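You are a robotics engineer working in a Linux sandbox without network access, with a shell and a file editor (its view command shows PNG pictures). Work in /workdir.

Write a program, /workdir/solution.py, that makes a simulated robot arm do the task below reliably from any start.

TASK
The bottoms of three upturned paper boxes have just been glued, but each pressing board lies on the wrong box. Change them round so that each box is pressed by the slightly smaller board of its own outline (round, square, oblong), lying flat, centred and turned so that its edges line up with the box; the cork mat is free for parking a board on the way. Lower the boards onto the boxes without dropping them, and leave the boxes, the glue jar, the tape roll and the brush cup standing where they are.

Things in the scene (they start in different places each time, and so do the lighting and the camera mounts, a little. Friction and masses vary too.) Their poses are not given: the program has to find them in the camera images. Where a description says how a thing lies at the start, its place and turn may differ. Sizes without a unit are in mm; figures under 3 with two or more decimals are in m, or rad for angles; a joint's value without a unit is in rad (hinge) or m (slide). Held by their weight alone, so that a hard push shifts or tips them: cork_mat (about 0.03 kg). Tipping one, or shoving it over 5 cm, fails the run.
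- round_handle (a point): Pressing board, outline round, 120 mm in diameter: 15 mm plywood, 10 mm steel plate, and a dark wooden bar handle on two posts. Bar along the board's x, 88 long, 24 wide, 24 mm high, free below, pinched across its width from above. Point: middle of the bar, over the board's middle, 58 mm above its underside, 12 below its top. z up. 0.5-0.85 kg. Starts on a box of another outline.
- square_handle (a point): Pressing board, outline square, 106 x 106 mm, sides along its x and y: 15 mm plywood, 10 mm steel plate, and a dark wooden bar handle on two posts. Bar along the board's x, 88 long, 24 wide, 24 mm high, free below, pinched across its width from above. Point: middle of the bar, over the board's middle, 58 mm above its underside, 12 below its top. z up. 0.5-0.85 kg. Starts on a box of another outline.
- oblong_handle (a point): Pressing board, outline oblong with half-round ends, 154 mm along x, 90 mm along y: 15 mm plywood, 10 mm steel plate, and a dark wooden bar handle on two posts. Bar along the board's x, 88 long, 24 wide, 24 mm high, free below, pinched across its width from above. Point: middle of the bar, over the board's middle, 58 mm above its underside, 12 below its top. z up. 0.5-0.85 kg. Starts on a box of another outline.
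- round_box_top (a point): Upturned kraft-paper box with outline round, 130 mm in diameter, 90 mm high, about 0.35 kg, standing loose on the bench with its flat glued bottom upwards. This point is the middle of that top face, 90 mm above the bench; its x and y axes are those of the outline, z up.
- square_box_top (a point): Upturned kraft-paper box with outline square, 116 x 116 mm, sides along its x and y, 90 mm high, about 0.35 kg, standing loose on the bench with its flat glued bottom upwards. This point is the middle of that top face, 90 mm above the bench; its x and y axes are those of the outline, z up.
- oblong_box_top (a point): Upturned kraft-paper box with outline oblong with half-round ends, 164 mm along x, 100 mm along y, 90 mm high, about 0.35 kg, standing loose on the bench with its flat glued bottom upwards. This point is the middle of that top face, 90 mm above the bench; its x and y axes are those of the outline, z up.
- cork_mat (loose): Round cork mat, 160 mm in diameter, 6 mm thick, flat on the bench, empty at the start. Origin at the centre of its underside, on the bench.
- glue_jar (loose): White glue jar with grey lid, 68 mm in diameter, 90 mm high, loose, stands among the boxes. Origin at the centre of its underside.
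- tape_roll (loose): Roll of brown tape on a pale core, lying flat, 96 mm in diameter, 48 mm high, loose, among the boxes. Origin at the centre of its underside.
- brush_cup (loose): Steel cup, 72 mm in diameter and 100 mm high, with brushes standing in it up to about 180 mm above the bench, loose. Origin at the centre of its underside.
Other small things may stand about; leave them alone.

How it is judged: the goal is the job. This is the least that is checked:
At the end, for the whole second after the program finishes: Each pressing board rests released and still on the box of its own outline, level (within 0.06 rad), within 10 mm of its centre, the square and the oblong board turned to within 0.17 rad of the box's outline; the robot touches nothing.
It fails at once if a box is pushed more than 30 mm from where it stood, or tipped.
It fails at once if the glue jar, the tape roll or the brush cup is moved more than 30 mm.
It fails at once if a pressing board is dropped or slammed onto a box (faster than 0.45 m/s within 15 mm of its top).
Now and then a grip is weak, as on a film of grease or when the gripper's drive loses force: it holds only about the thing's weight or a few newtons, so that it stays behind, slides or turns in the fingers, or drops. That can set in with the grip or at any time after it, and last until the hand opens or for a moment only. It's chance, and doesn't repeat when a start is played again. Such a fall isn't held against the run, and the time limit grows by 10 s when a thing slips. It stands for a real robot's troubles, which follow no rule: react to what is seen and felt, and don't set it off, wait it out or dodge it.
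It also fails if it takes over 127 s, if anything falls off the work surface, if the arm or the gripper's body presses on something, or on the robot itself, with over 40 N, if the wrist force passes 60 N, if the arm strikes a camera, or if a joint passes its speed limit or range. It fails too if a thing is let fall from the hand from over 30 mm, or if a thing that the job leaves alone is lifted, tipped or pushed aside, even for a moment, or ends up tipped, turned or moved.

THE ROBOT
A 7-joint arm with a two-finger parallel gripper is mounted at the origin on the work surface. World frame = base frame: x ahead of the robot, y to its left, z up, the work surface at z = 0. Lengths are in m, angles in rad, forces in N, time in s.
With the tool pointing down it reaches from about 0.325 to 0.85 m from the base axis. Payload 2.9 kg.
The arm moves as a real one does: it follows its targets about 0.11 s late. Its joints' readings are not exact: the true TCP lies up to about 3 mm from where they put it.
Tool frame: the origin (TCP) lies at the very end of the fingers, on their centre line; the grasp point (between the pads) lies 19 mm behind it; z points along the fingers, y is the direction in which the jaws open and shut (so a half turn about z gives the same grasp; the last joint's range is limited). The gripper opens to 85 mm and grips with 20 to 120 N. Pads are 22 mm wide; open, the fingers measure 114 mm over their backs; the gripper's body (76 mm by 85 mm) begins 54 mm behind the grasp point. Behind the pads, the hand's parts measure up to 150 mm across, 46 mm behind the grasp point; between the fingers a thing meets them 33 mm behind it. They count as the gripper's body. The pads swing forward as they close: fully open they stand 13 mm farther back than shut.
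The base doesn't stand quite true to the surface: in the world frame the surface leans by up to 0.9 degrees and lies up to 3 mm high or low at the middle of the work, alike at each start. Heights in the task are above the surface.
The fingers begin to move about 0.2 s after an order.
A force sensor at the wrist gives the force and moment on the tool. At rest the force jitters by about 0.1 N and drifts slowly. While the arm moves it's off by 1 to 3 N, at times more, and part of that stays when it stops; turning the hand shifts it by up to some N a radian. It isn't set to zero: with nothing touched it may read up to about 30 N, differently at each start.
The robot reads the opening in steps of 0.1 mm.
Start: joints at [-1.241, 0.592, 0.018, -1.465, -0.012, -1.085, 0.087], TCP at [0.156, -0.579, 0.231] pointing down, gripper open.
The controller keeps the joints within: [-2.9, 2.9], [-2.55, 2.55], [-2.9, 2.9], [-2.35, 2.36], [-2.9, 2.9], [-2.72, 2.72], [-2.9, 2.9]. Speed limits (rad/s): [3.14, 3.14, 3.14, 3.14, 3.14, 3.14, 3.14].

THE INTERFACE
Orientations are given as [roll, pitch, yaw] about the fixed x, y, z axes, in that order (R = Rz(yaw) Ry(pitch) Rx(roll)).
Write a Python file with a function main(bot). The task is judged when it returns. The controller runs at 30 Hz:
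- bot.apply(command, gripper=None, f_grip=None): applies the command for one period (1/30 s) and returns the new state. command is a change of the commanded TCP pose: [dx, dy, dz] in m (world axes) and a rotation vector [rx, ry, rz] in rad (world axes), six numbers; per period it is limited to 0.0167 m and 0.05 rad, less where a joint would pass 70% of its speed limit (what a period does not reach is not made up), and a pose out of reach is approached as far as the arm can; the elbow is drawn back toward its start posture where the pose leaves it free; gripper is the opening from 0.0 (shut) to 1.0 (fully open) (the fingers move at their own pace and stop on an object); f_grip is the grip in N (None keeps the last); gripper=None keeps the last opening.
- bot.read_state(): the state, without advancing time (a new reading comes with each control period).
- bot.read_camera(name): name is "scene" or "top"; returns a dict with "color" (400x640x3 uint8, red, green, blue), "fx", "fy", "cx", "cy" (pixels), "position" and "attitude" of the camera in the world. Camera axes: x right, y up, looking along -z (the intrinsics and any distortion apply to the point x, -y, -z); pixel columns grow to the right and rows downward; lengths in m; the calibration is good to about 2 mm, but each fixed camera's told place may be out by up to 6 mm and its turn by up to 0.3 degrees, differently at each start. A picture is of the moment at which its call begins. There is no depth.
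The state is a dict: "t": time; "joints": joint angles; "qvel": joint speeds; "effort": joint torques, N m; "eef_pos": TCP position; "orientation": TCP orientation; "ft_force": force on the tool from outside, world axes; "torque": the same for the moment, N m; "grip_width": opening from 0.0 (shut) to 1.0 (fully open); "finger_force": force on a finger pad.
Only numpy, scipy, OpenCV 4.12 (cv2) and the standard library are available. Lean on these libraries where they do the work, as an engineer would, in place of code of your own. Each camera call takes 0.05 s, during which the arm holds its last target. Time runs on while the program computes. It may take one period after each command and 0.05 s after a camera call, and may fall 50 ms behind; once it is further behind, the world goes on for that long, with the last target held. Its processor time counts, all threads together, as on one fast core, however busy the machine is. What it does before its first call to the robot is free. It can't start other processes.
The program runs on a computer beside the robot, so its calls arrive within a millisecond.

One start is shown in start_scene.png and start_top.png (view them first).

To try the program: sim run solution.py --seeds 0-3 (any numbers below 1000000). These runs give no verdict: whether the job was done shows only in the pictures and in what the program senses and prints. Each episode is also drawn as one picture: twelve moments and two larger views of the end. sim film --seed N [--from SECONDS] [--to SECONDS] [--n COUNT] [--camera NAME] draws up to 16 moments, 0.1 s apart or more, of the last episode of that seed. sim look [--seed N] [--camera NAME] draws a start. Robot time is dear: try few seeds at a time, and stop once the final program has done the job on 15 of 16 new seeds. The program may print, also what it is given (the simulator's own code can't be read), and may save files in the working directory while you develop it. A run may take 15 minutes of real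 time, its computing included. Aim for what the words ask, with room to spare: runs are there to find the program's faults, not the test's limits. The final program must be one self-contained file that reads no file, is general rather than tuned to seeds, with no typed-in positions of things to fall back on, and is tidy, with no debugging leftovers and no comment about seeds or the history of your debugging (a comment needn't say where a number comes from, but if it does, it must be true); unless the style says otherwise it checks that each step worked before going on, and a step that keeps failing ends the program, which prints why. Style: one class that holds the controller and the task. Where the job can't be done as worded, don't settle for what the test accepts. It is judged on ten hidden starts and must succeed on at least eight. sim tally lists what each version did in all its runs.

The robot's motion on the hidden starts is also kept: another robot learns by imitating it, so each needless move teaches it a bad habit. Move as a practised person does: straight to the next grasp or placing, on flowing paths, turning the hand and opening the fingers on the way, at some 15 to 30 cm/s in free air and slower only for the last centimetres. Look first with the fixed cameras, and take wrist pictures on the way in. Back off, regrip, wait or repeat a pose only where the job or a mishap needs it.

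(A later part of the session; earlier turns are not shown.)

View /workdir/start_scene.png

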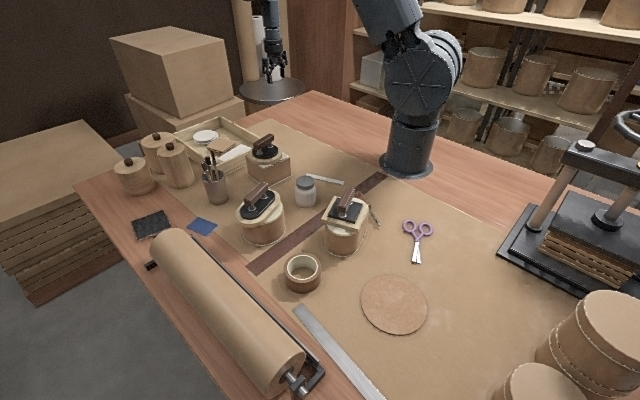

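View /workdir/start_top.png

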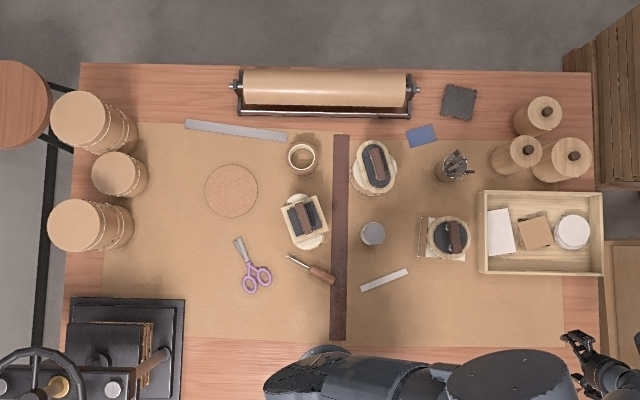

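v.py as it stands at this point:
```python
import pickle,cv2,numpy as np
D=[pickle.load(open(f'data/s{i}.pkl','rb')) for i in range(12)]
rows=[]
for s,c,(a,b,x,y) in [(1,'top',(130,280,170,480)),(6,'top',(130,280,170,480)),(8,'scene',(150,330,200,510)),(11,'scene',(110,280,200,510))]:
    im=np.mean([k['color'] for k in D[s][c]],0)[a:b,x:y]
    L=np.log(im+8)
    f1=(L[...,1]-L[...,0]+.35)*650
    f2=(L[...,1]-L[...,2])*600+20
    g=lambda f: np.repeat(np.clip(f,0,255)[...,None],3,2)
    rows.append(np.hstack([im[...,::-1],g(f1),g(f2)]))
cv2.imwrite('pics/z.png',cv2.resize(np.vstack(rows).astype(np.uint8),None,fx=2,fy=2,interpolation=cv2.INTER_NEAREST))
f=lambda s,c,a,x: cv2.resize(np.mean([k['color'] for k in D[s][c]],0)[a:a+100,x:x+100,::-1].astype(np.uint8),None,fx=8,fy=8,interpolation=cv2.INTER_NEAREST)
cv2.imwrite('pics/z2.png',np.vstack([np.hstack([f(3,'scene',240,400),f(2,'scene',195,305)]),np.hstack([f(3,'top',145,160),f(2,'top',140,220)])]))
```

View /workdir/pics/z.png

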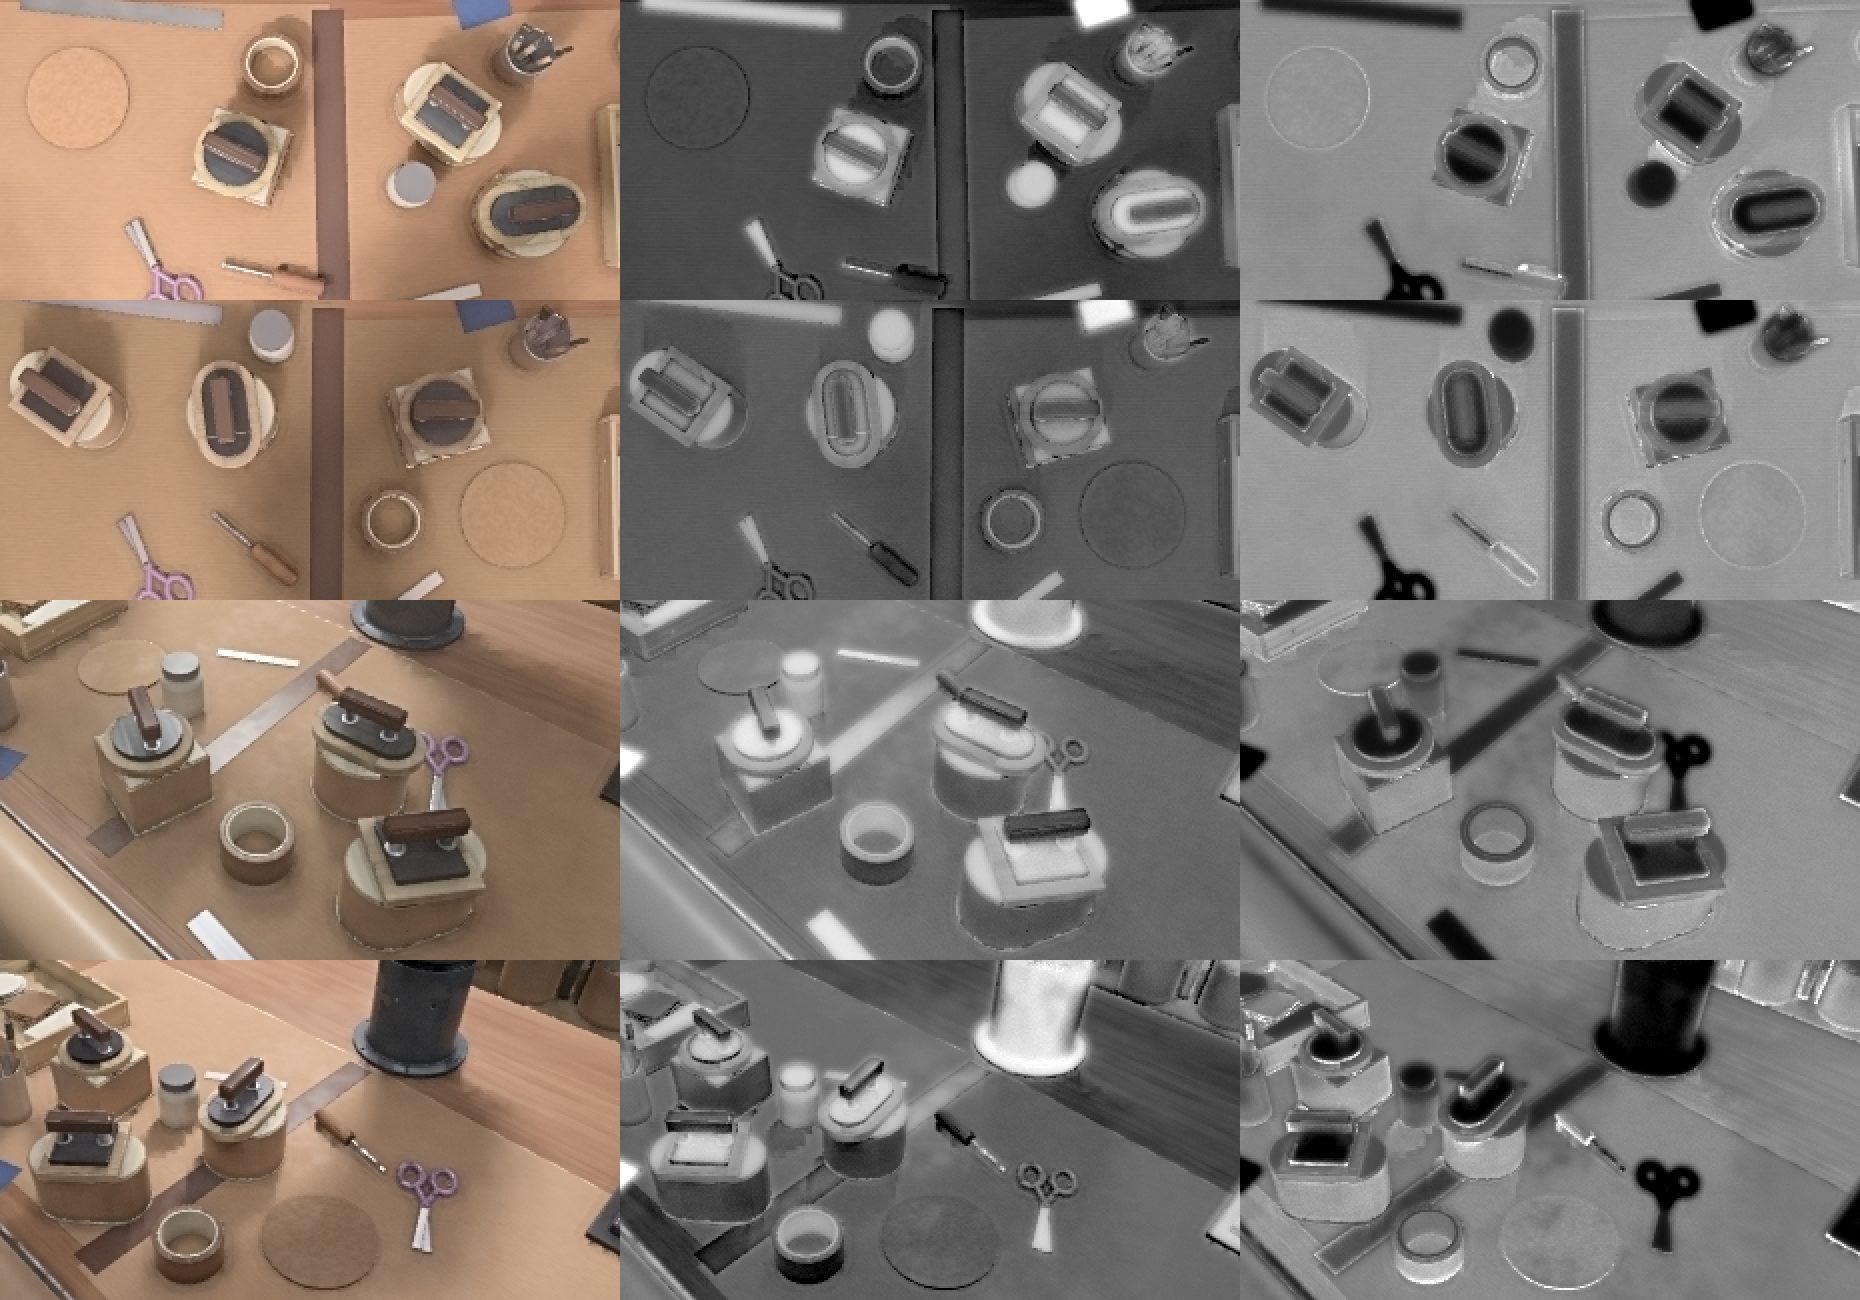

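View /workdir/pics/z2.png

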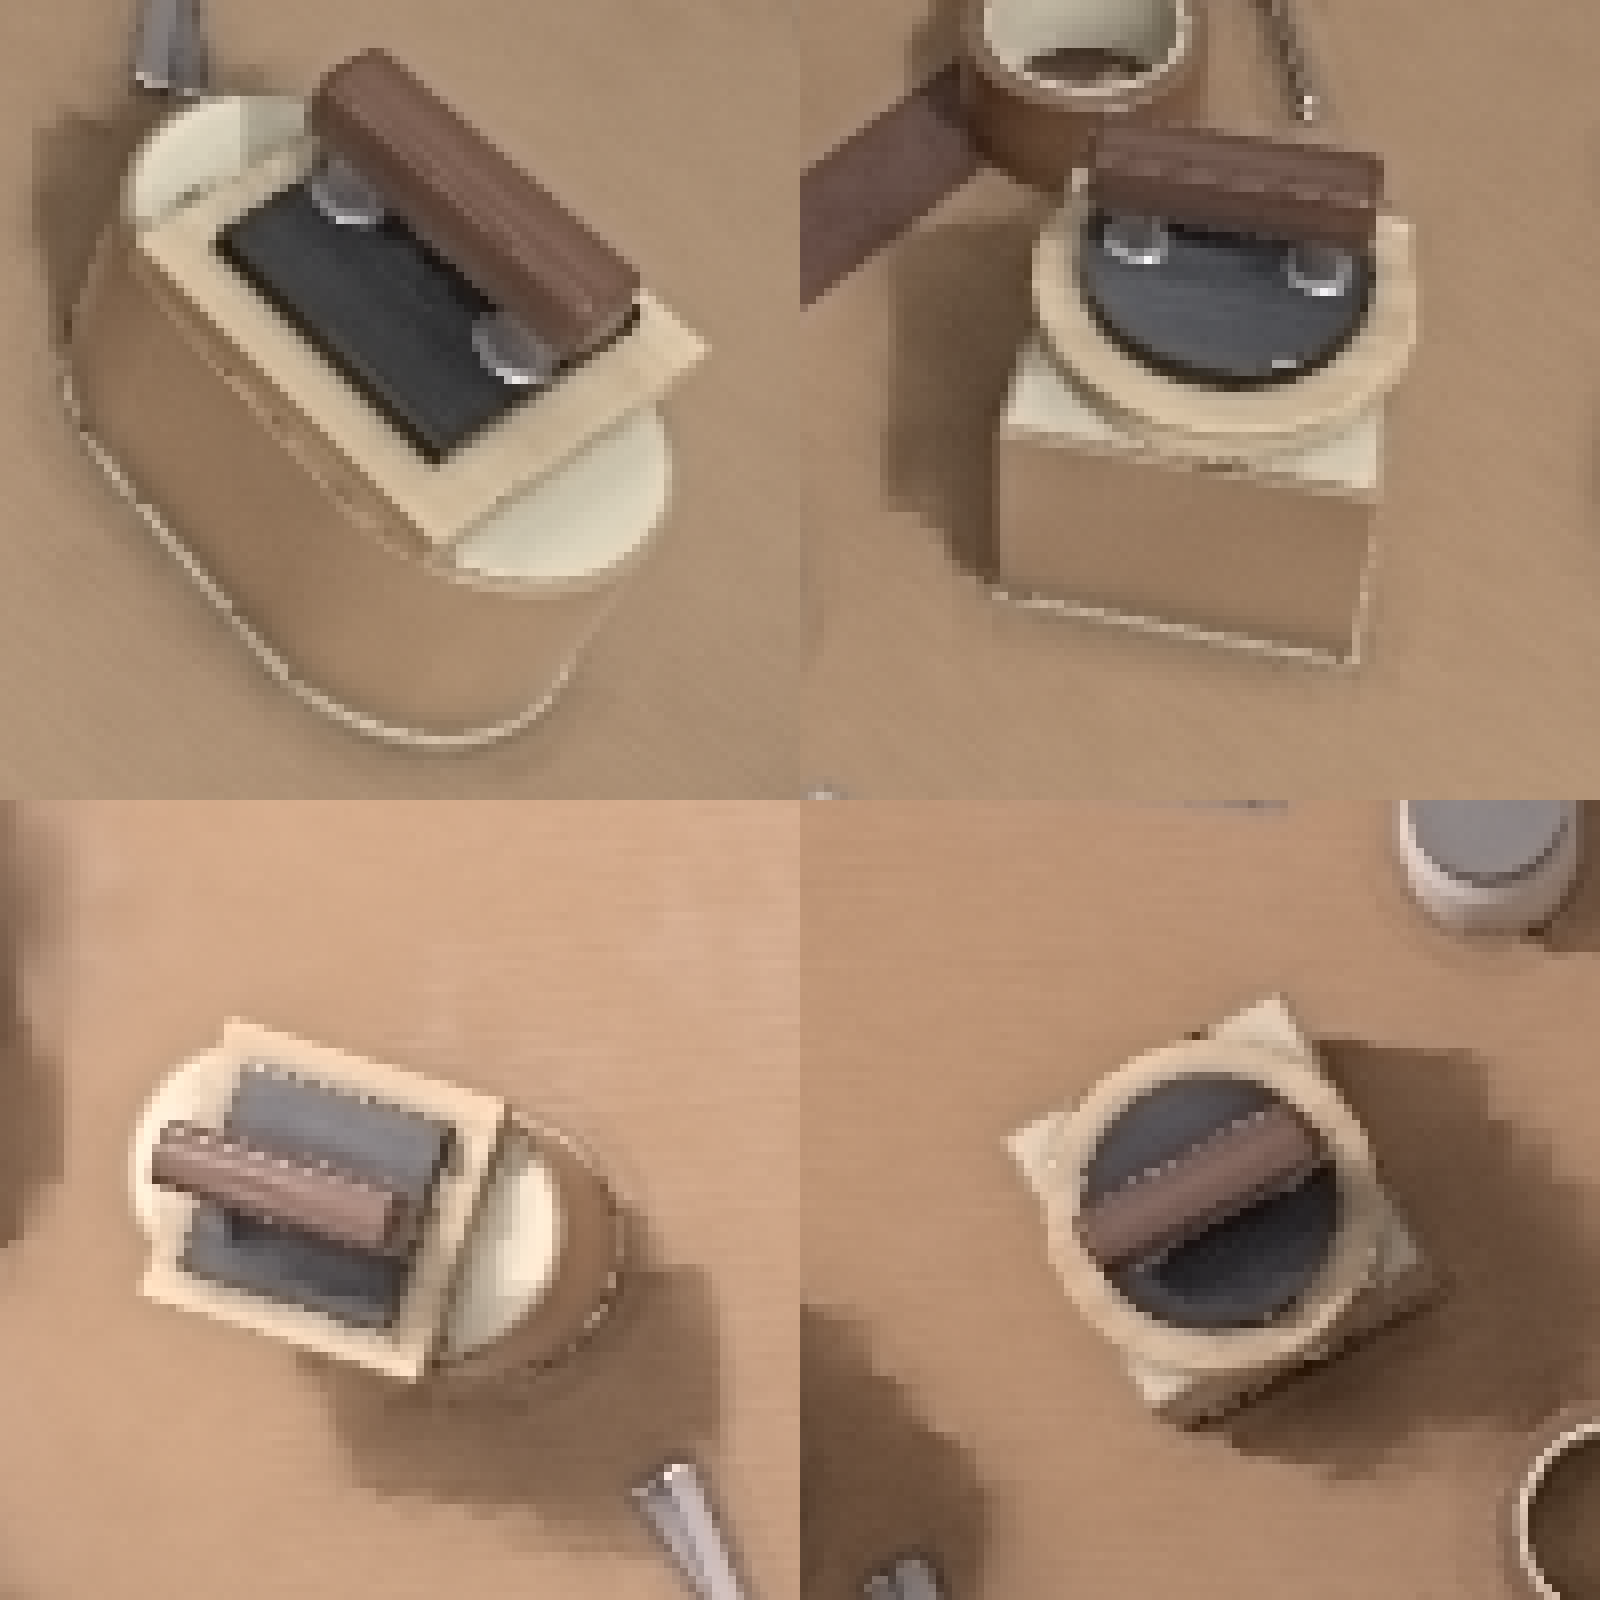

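```bash
cd /workdir; cat > p_head.py <<'E'
"""Change three pressing boards round so that each lies on the box of its own outline.

Edge models of the boards and boxes are matched in both fixed cameras.  One Kalman filter
holds the poses of the things together with the errors of the camera mounts and the lean of
the bench, so every board that is gripped, carried and set down also calibrates the cameras
against the arm.  The wrist force tells when a board hangs in the hand and when it rests.
"""
import itertools
from types import SimpleNamespace

import cv2
import numpy as np
from scipy import ndimage
from scipy.optimize import least_squares, linear_sum_assignment
from scipy.spatial.transform import Rotation

# Outlines are rounded rectangles: half length, half width, corner radius.  Lengths in m.
BOX_OUTLINE = {"round": (0.065, 0.065, 0.065),
               "square": (0.058, 0.058, 0.0),
               "oblong": (0.082, 0.050, 0.050)}
BAR_OUTLINE = (0.044, 0.012, 0.0)
BOX_HEIGHT = 0.090
TOP_INSET = 0.001               # pale top face, plywood and steel plate, from the box's outline
BOARD_INSET = 0.005
PLATE_INSET = 0.019
RIM_INSET, RIM_HEIGHT = -0.001, 0.002
PLYWOOD_TOP, PLATE_TOP, BAR_BOTTOM, BAR_MIDDLE, BAR_TOP = 0.015, 0.025, 0.046, 0.058, 0.070
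MAT_RADIUS, MAT_HEIGHT = 0.080, 0.006
REACH = (0.30, 0.85)

# Kinds of edge.  Each has its own picture layer and its weights for inside, on and outside.
STEEL, BAR, PALE, RIM = range(4)
EDGE_TAPS = np.array([[1, 0, -1], [1, 0, -1], [1, 0, -1], [-1, 2, -1]], np.float32)
CLEAR_EDGE = np.array([0.5, 0.4, 0.35, 0.25], np.float32)
FAR_SIDE, ALL_ROUND, NEAR_SIDE = -1, 0, 1

# Filter state: shift and turn of each camera, the bench plane, then x, y, z, yaw per thing.
CAMERA_STATE = {"top": np.arange(0, 6), "scene": np.arange(6, 12)}
BENCH_STATE = np.arange(12, 15)
UP = np.array([0.0, 0.0, 1.0])


def wrap(angle, period=2 * np.pi):
    """The equivalent angle nearest to zero."""
    return (angle + period / 2) % period - period / 2


def turn(yaw):
    """Rotation matrix about the vertical."""
    c, s = np.cos(yaw), np.sin(yaw)
    return np.array([[c, -s, 0.0], [s, c, 0.0], [0.0, 0.0, 1.0]])


def inset(outline, margin):
    half_x, half_y, radius = outline
    return half_x - margin, half_y - margin, max(radius - margin, 0.0)


def prism(outline, bottom, top):
    """An upright prism as rows (normal, offset) of its bounding planes."""
    half_x, half_y, radius = outline
    angle = np.linspace(0, 2 * np.pi, 20, endpoint=False)
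    normal = np.c_[np.cos(angle), np.sin(angle), 0 * angle]
    offset = np.abs(normal) @ [half_x - radius, half_y - radius, 0] + radius
    return np.vstack([np.c_[normal, offset], [0, 0, 1, top], [0, 0, -1, -bottom]])


def ring(outline, height, side, kind, step=0.005):
    """Samples of a level outline as rows (point, outward normal, side that shows, kind)."""
    half_x, half_y, radius = outline
    rows = []
    for quarter in range(4):
        a, b = np.roll([half_x - radius, half_y - radius], quarter)
        straight = np.linspace(-b, b, 2 * round(2 * b / step) + 1)[1::2]
        arc = np.linspace(0, np.pi / 2, 2 * round(np.pi / 2 * radius / step) + 1)[1::2]
        samples = [((a, y, 0), 0.0) for y in straight] + [((a, b, 0), angle) for angle in arc]
        frame = turn(quarter * np.pi / 2)
        for core, angle in samples:
            normal = frame @ turn(angle)[:, 0]
            rows.append([*(frame @ core + radius * normal + height * UP), *normal, side, kind])
    return np.array(rows)


def board_model(shape):
    plywood, plate = (inset(BOX_OUTLINE[shape], margin) for margin in (BOARD_INSET, PLATE_INSET))
    edges = [ring(plate, PLATE_TOP, FAR_SIDE, STEEL), ring(plate, PLYWOOD_TOP, NEAR_SIDE, STEEL),
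             ring(BAR_OUTLINE, BAR_TOP, FAR_SIDE, BAR), ring(BAR_OUTLINE, BAR_BOTTOM, NEAR_SIDE, BAR)]
    solids = [prism(plywood, 0, PLYWOOD_TOP), prism(plate, PLYWOOD_TOP, PLATE_TOP),
              prism(BAR_OUTLINE, BAR_BOTTOM, BAR_TOP)]
    return SimpleNamespace(name=f"{shape} board", shape=shape, edges=np.vstack(edges), solids=solids)


def box_model(shape):
    outline = BOX_OUTLINE[shape]
    edges = [ring(inset(outline, TOP_INSET), BOX_HEIGHT, ALL_ROUND, PALE),
             ring(inset(outline, RIM_INSET), RIM_HEIGHT, NEAR_SIDE, RIM)]
    return SimpleNamespace(name=f"{shape} box", shape=shape, edges=np.vstack(edges),
                           solids=[prism(outline, 0, BOX_HEIGHT)], height=BOX_HEIGHT)


def blocked(points, eye, planes):
    """Which of the points a convex solid hides from the eye (all in the solid's frame)."""
    rays = eye - points
    rate = (rays / np.linalg.norm(rays, axis=1, keepdims=True)) @ planes[:, :3].T + 1e-12
    distance = (planes[:, 3] - points @ planes[:, :3].T) / rate
    enter = np.where(rate < 0, distance, 0).max(axis=1)
    leave = np.where(rate > 0, distance, np.inf).min(axis=1)
    return leave > enter + 0.001


class BoardChanger:
    """The controller and the task."""

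E
cat > p_init.py <<'E'
    def __init__(self, bot):
        cv2.setNumThreads(1)
        self.bot = bot
        self.boards = {shape: board_model(shape) for shape in BOX_OUTLINE}
        self.boxes = {shape: box_model(shape) for shape in BOX_OUTLINE}
        self.mat = SimpleNamespace(name="cork mat", shape="round", solids=[], height=MAT_HEIGHT)
        self.things = [*self.boards.values(), *self.boxes.values(), self.mat]
        spread = 2 * ([0.0035] * 3 + [0.003] * 3) + [0.003, 0.009, 0.009]
        for thing in self.things:
            thing.index = len(spread) + np.arange(4)
            thing.found = False
            spread += [0.0] * 4
        self.mean = np.zeros(len(spread))
        self.cov = np.diag(np.square(spread))
        self.state = bot.read_state()

E
cat > p_see.py <<'E'
    # ------------------------------------------------------------------ estimation

    def pose(self, thing):
        """x, y, z of the middle of the underside, and yaw."""
        return self.mean[thing.index]

    @staticmethod
    def bench_terms(position):
        return np.array([1.0, position[0] - np.mean(REACH), position[1]])

    def bench_height(self, position):
        return self.bench_terms(position) @ self.mean[BENCH_STATE]

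    def assume(self, thing, pose):
        """Start a thing's estimate afresh from a rough pose."""
        self.mean[thing.index] = pose
        self.cov[thing.index, :] = self.cov[:, thing.index] = 0.0
        self.loosen(thing, 0.02, 0.02, 0.02, 0.3)
        thing.found = True

    def loosen(self, thing, along, across, height, yaw):
        """Admit that a thing may have moved by about this much, in its own axes."""
        axes = np.eye(4)
        axes[:3, :3] = turn(self.pose(thing)[3])
        root = axes * [along, across, height, yaw]
        self.cov[np.ix_(thing.index, thing.index)] += root @ root.T

    def correct(self, index, jacobian, error, noise, gate=np.inf):
        """Kalman update with a measurement of the states in index; False if it is implausible."""
        cross = self.cov[:, index] @ jacobian.T
        weight = np.linalg.inv(jacobian @ cross[index] + noise)
        if error @ weight @ error > gate ** 2:
            return False
        self.mean += cross @ weight @ error
        self.cov -= cross @ weight @ cross.T
        return True

    def rest(self, thing, height):
        """Take in that a thing's underside lies this high above the bench."""
        pose = self.pose(thing)
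        error = self.bench_height(pose) + height - pose[2]
        self.correct(np.r_[thing.index[2], BENCH_STATE], np.r_[1.0, -self.bench_terms(pose)][None],
                     np.array([error]), 0.0004 ** 2)

    def observe(self, view, thing, search=2):
        """Measure a thing in a picture, within search pixels of where it is expected."""
        pose = self.pose(thing)
        sighting = self.measure(view, thing, pose, search)
        if sighting is None:
            return False
        index = np.r_[CAMERA_STATE[view.name], thing.index]

        def predict(values):
            return np.r_[self.project(view, values[6:9], values[:6]), values[9]]

        values = self.mean[index]
        expected = predict(values)
        jacobian = np.array([predict(values + 1e-5 * unit) - expected for unit in np.eye(10)]).T / 1e-5
        return self.correct(index, jacobian, *sighting, gate=5.0)

    # ------------------------------------------------------------------ vision

    def photograph(self, name):
        """A picture with its calibration and a layer in which each kind of edge stands out."""
        shot = self.bot.read_camera(name)
        red, green, blue = cv2.split(cv2.log(shot["color"].astype(np.float32) + 20))
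        pale = green + 3 * (green - red)
        return SimpleNamespace(
            name=name, size=np.array(red.shape[::-1]), layers=np.stack([blue - 2 * red, -pale, pale, green]),
            focal=np.array([shot["fx"], -shot["fy"]]), centre=np.array([shot["cx"], shot["cy"]]),
            position=np.asarray(shot["position"]),
            axes=Rotation.from_euler("xyz", shot["attitude"]).as_matrix())

    def mount(self, view, error=None):
        """Position and axes of a camera, corrected for the error of its mount."""
        if error is None:
            error = self.mean[CAMERA_STATE[view.name]]
        return view.position + error[:3], cv2.Rodrigues(error[3:])[0] @ view.axes

    def project(self, view, points, error=None):
        eye, axes = self.mount(view, error)
        local = (points - eye) @ axes
        return view.centre - view.focal * local[..., :2] / local[..., 2:]

    def unproject(self, view, pixel, z):
        eye, axes = self.mount(view)
        ray = axes @ np.r_[(pixel - view.centre) / view.focal, -1.0]
        return eye + ray * (z - eye[2]) / ray[2]

    def visible_edges(self, view, thing, position, axes, hide=True):
        """The edge samples that a thing would show in a picture if it lay like this."""
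        eye, _ = self.mount(view)
        points = thing.edges[:, :3] @ axes.T + position
        outward = thing.edges[:, 3:6] @ axes.T
        pixels = self.project(view, points)
        keep = thing.edges[:, 6] * np.sum(outward * (eye - points), axis=1) >= 0
        keep &= np.all((pixels > 4) & (pixels < view.size - 5), axis=1)
        if hide:
            bodies = [(thing.solids, position, axes)]
            bodies += [(other.solids, self.pose(other)[:3], turn(self.pose(other)[3]))
                       for other in self.things if other.found and other is not thing]
            sight = (eye - position) / np.linalg.norm(eye - position)
            for solids, origin, frame in bodies:
                apart = origin - position
                if np.linalg.norm(apart - (apart @ sight) * sight) < 0.22:
                    for planes in solids:
                        keep[keep] = ~blocked((points[keep] - origin) @ frame, (eye - origin) @ frame, planes)
        points, outward, pixels = points[keep], outward[keep], pixels[keep]
        along = self.project(view, points + 0.001 * np.cross(axes[:, 2], outward)) - pixels
        normals = along[:, ::-1] * [-1, 1] / np.linalg.norm(along, axis=1, keepdims=True)
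        return SimpleNamespace(local=thing.edges[keep, :3], kinds=thing.edges[keep, 7].astype(int),
                               pixels=pixels, normals=normals)

    @staticmethod
    def contrast(view, edges, shifts):
        """Edge strength (1 is clear) for each edge sample (rows) at each pixel shift (columns)."""
        spots = (edges.pixels + np.outer(edges.kinds, [0, view.size[1]]))[:, None] + shifts
        spots, normals = spots.astype(np.float32), edges.normals.astype(np.float32)[:, None]
        sheet = view.layers.reshape(-1, view.size[0])
        weights = (EDGE_TAPS / CLEAR_EDGE[:, None])[edges.kinds]
        return sum(weights[:, [tap]] * cv2.remap(sheet, spots + (tap - 1) * normals, None, cv2.INTER_LINEAR,
                                                 borderMode=cv2.BORDER_REPLICATE) for tap in range(3))

    def best_shift(self, view, edges, search):
        """The score (0 to 1) and the pixel shift at which a set of edges fits a picture best."""
        if len(edges.kinds) < 12:
            return 0.0, np.zeros(2)
        shifts = np.mgrid[-search:search + 1, -search:search + 1].reshape(2, -1).T
        scores = np.clip(self.contrast(view, edges, shifts), 0, 1).mean(axis=0)
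        return scores.max(), shifts[scores.argmax()]

    def edge_offsets(self, view, edges, expected):
        """Where along its normal each edge sample is found, near expected, and a weight for it."""
        steps = np.linspace(-1.5, 1.5, 13)
        offsets = expected[:, None] + steps
        strength = self.contrast(view, edges, offsets[..., None] * edges.normals[:, None])
        peak = strength.max(axis=1)
        crest = np.maximum(strength - 0.7 * peak[:, None], 0) + 1e-9
        found = (peak > 0.35) & (peak > strength[:, [0, -1]].max(axis=1))
        return (crest * offsets).sum(axis=1) / crest.sum(axis=1), found * np.minimum(peak, 1)

    def measure(self, view, thing, pose, search):
        """How far a thing is seen from a pose (column, row, yaw) and the covariance, or None."""
        edges = self.visible_edges(view, thing, pose[:3], turn(pose[3]))
        score, shift = self.best_shift(view, edges, search)
        if score < 0.3:
            return None
        turned = self.project(view, edges.local @ turn(pose[3] + 0.001).T + pose[:3])
        slopes = np.c_[edges.normals, np.sum((turned - edges.pixels) * edges.normals, axis=1) / 0.001]
        error = np.r_[shift, 0.0]
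        for _ in range(5):
            offsets, weights = self.edge_offsets(view, edges, slopes @ error)
            misses = offsets - slopes @ error
            weights = weights / (1 + (misses / 0.7) ** 2)
            inverse = np.linalg.inv((slopes.T * weights) @ slopes + np.diag([0.01, 0.01, 1.0]))
            error += inverse @ (slopes.T * weights) @ misses
        self.dbg = (edges, misses, weights, score)
        if weights.mean() < 0.35 or weights.sum() < 10:
            return None
        return error, 0.6 ** 2 * inverse + np.diag([0.25, 0.25, 0.01]) ** 2

    def best_pose(self, view, thing, position, yaws, search, hide):
        """The score and the level pose near a position at which a thing fits a picture best."""
        fits = [self.best_shift(view, self.visible_edges(view, thing, position, turn(yaw), hide), search)
                for yaw in yaws]
        best = np.argmax([score for score, _ in fits])
        score, shift = fits[best]
        return score, np.r_[self.unproject(view, self.project(view, position) + shift, position[2]), yaws[best]]

    def dark_patches(self, top, z, count):
        """Places within reach where a board lying at height z might show its dark plate."""
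        steel = top.layers[STEEL]
        scale = top.focal[0] / (top.position[2] - z)
        size = 2 * round(0.055 * scale) + 1
        patches = cv2.morphologyEx(cv2.GaussianBlur(steel, None, 1.0), cv2.MORPH_TOPHAT, np.ones((size, size)))
        patches = cv2.GaussianBlur(np.minimum(patches, 0.8), None, 0.025 * scale)
        rows, columns = np.nonzero((patches == ndimage.maximum_filter(patches, size // 2)) & (patches > 0.2))
        order = np.argsort(-patches[rows, columns])
        places = [self.unproject(top, pixel, z + PLATE_TOP) - PLATE_TOP * UP
                  for pixel in np.c_[columns, rows][order]]
        return [place for place in places if self.in_reach(place)][:count]

    @staticmethod
    def in_reach(place):
        return place[0] > 0.15 and REACH[0] < np.hypot(*place[:2]) < REACH[1]

    def find_boards(self, top, scene):
        boards = list(self.boards.values())
        yaws = np.linspace(0, np.pi, 15, endpoint=False)
        places = self.dark_patches(top, BOX_HEIGHT, 6)
        if len(places) < len(boards):
            raise RuntimeError("fewer than three boards are in sight")
        fits = [[self.best_pose(top, board, place, yaws, 4, hide=False) for place in places] for board in boards]
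        scores = [[score for score, _ in row] for row in fits]
        self.dbgs = np.round(scores, 2)
        for row, column in zip(*linear_sum_assignment(scores, maximize=True)):
            self.assume(boards[row], fits[row][column][1])
            self.rest(boards[row], BOX_HEIGHT)
        for board in boards:
            if not self.observe(top, board):
                raise RuntimeError(f"the {board.name} is not in sight")
        for board in boards:
            self.observe(scene, board, search=8)

    def find_boxes(self, top, scene):
        boards, boxes = list(self.boards.values()), list(self.boxes.values())
        fits = [[self.box_under(board, box, (top, scene)) for box in boxes] for board in boards]
        scores = [[score for score, _ in row] for row in fits]
        self.dbgb = np.round(scores, 2)
        for row, column in zip(*linear_sum_assignment(scores, maximize=True)):
            boards[row].support = boxes[column]
            self.assume(boxes[column], fits[row][column][1])
            self.rest(boxes[column], 0.0)
        for box in boxes:
            if not any([self.observe(view, box, search=1) for view in (top, scene)]):
                raise RuntimeError(f"the {box.name} is not in sight")

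    def box_under(self, board, box, views):
        """The score and the pose at which a box under a board fits both pictures best."""
        position = self.pose(board)[:3] - BOX_HEIGHT * UP
        moves = 0.003 * np.mgrid[-7:8, -7:8, 0:1].reshape(3, -1).T
        middle = position + 0.7 * BOX_HEIGHT * UP
        best = (0.0, np.r_[position, 0.0])
        for yaw in np.arange(0, {"round": 0.1, "square": np.pi / 2, "oblong": np.pi}[box.shape], 0.1):
            scores = np.zeros(len(moves))
            for view in views:
                edges = self.visible_edges(view, box, position, turn(yaw))
                if len(edges.kinds):
                    shifts = self.project(view, middle + moves) - self.project(view, middle)
                    scores += np.clip(self.contrast(view, edges, shifts), 0, 1).sum(axis=0) / (len(edges.kinds) + 10)
            if scores.max() > best[0]:
                best = (scores.max(), np.r_[position + moves[scores.argmax()], yaw])
        return best

    def find_mat(self, top):
        """Vote for circles of the mat's size in a plan view of the bench."""
        cell = 0.003
        grid = np.stack(np.meshgrid(np.arange(0.1, REACH[1] + MAT_RADIUS, cell),
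                                    np.arange(-REACH[1], REACH[1], cell), MAT_HEIGHT, indexing="ij"), -1)[:, :, 0]
        plan = cv2.remap(top.layers[PALE], self.project(top, grid).astype(np.float32), None, cv2.INTER_LINEAR)
        slope_x, slope_y = (cv2.Sobel(plan, -1, *order, scale=1 / 8) for order in ((0, 1), (1, 0)))
        angles = np.linspace(0, np.pi, 24, endpoint=False)
        votes = np.zeros_like(plan)
        for c, s in zip(np.cos(angles).tolist(), np.sin(angles).tolist()):
            radial = np.abs(c * slope_x + s * slope_y) - np.abs(c * slope_y - s * slope_x)
            radial = cv2.dilate(np.clip(radial / 0.03, 0, 1), np.ones((2, 2))) / (2 * len(angles))
            spoke = np.rint(np.array([c, s]) * MAT_RADIUS / cell).astype(int)
            votes += np.roll(radial, spoke, (0, 1)) + np.roll(radial, -spoke, (0, 1))
        distance = np.hypot(grid[..., 0], grid[..., 1])
        votes[(distance < REACH[0]) | (distance > REACH[1])] = 0
        plain = cv2.blur(np.hypot(slope_x, slope_y), (round(1.2 * MAT_RADIUS / cell),) * 2)
        votes[plain > 0.035] = 0
        for box in self.boxes.values():
            votes[np.linalg.norm(grid - self.pose(box)[:3], axis=-1) < 1.5 * MAT_RADIUS] = 0
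        best = np.unravel_index(votes.argmax(), votes.shape)
        self.dbgm = (votes[best], plain[best], votes[np.linalg.norm(grid-grid[best],axis=-1)>.03].max())
        if votes[best] < 0.5:
            raise RuntimeError("the cork mat is not in sight")
        self.assume(self.mat, np.r_[grid[best], 0.0])
        self.rest(self.mat, 0.0)

E
cat > off.py <<'E'
import pickle,cv2,numpy as np,time,sys,glob
import solution as S
np.set_printoptions(precision=4,suppress=True,linewidth=170)
class Bot:
    def __init__(s,d): s.d=d
    def read_state(s): return s.d['state']
    def read_camera(s,n): return s.d[n][0]
def crop(c,v,img,things,k=5,h=36):
    p=c.project(v,c.pose(things[0])[:3]).round().astype(int)
    im=cv2.getRectSubPix(np.ascontiguousarray(img[...,::-1]),(2*h+1,2*h+1),(float(p[0]),float(p[1])))
    im=cv2.resize(im,None,fx=k,fy=k,interpolation=cv2.INTER_CUBIC)
    for t in things:
        q=c.pose(t); e=c.visible_edges(v,t,q[:3],S.turn(q[3]))
        for px,kd in zip(e.pixels,e.kinds):
            cv2.circle(im,tuple(((px-p+h+.5)*k-.5).round().astype(int).tolist()),1,[(0,255,0),(0,255,255),(255,0,0),(0,0,255)][kd],-1)
    return im
if __name__=='__main__':
  rows=[];res={}
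  for i in range(12):
    d=pickle.load(open(f'data/s{i}.pkl','rb')); c=S.BoardChanger(Bot(d))
    t=[time.process_time()]; top,sc=c.photograph('top'),c.photograph('scene');t.append(time.process_time())
    c.find_boards(top,sc);t.append(time.process_time());c.find_boxes(top,sc);t.append(time.process_time());c.find_mat(top);t.append(time.process_time())
    print(i,np.diff(t).round(2),'mat',np.array(c.dbgm),c.pose(c.mat)[:2],'bench',c.mean[12:15]); print('  ',c.dbgs.tolist(),c.dbgb.tolist())
    print('  ',[((c.pose(b)-c.pose(b.support))[:2]*1000).round().tolist() for b in c.boards.values()],end=' ')
    for th in c.things[:6]:
        for v in (top,sc):
            m=c.measure(v,th,c.pose(th),1); e,mi,w,s=c.dbg
            print('%.2f/%.1f'%(w.mean(),np.hypot(*m[0][:2])) if m else 'NONE',end=' ')
            for k,z,a,b in zip(e.kinds,e.local[:,2],mi,w):
                if b>0: res.setdefault((v.name,int(k),round(float(z),4),th.shape),[]).append(a)
    print()
    rows.append(np.hstack([crop(c,v,d[v.name][0]['color'],[b,b.support],4,38) for v in (top,sc) for b in c.boards.values()]))
  for k in sorted(res): print(k,np.round([np.median(res[k]),np.std(res[k])],2),len(res[k]))
  cv2.imwrite('pics/z.png',np.vstack(rows[:6]));cv2.imwrite('pics/z2.png',np.vstack(rows[6:]))
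E
cat p_head.py p_init.py p_see.py > solution.py; python3 off.py
```

View /workdir/pics/z.png

```text
0 [0.02 0.11 0.31 0.04] mat [0.9818 0.0154 0.7168] [0.496 0.149] bench [ 0.0002  0.0084 -0.0079]
   [[0.6000000238418579, 0.8399999737739563, 0.4000000059604645, 0.25999999046325684, 0.2800000011920929, 0.30000001192092896], [0.7799999713897705, 0.5699999928474426, 0.3799999952316284, 0.33000001311302185, 0.25999999046325684, 0.2800000011920929], [0.47999998927116394, 0.46000000834465027, 0.800000011920929, 0.23999999463558197, 0.3199999928474426, 0.4099999964237213]] [[0.62, 1.04, 0.59], [0.54, 0.51, 0.97], [1.16, 0.76, 0.7]]
   [[2.0, 3.0], [-0.0, 3.0], [-7.0, 5.0]] 0.77/0.1 0.51/0.3 0.77/0.3 0.50/0.2 0.67/0.3 0.54/0.4 0.65/0.3 0.59/0.1 0.53/0.1 0.64/0.1 0.56/0.6 0.55/0.5 
1 [0.02 0.12 0.31 0.04] mat [1.     0.0137 0.7546] [0.604 0.371] bench [-0.0007  0.0045 -0.0003]
   [[0.30000001192092896, 0.3499999940395355, 0.7099999785423279, 0.23000000417232513, 0.5299999713897705, 0.30000001192092896], [0.33000001311302185, 0.33000001311302185, 0.5400000214576721, 0.33000001311302185, 0.6299999952316284, 0.25], [0.36000001430511475, 0.7599999904632568, 0.3799999952316284, 0.2199999988079071, 0.33000001311302185, 0.30000001192092896]] [[0.71, 1.02, 0.58], [0.76, 0.82, 1.2], [0.91, 0.68, 0.77]]
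   [[1.0, 5.0], [-3.0, 5.0], [3.0, 5.0]] 0.54/0.2 0.43/0.8 0.68/0.4 0.51/0.5 0.66/0.1 0.51/0.2 0.45/0.1 0.36/0.3 0.40/0.4 0.65/0.1 0.58/0.2 0.57/0.4 
2 [0.   0.11 0.31 0.03] mat [1.     0.0164 0.8335] [ 0.427 -0.214] bench [-0.003  -0.0003 -0.0002]
   [[0.7300000190734863, 0.5400000214576721, 0.5199999809265137, 0.25, 0.28999999165534973, 0.2800000011920929], [0.5199999809265137, 0.6600000262260437, 0.5299999713897705, 0.3400000035762787, 0.28999999165534973, 0.30000001192092896], [0.3700000047683716, 0.4300000071525574, 0.6499999761581421, 0.25, 0.2800000011920929, 0.33000001311302185]] [[0.69, 1.25, 0.56], [0.65, 0.71, 1.22], [0.95, 0.75, 0.76]]
   [[-6.0, -1.0], [-3.0, -6.0], [-1.0, 2.0]] 0.58/0.1 0.49/0.6 0.66/0.1 0.54/0.5 0.46/0.4 0.52/0.4 0.58/0.5 0.76/0.4 0.58/0.3 0.75/0.2 0.45/0.1 0.65/0.2 
Traceback (most recent call last):
  File "/workdir/off.py", line 22, in <module>
    c.find_boards(top,sc);t.append(time.process_time());c.find_boxes(top,sc);t.append(time.process_time());c.find_mat(top);t.append(time.process_time())
                                                        ~~~~~~~~~~~~^^^^^^^^
  File "/workdir/solution.py", line 345, in find_boxes
    raise RuntimeError(f"the {box.name} is not in sight")
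RuntimeError: the oblong box is not in sight
```

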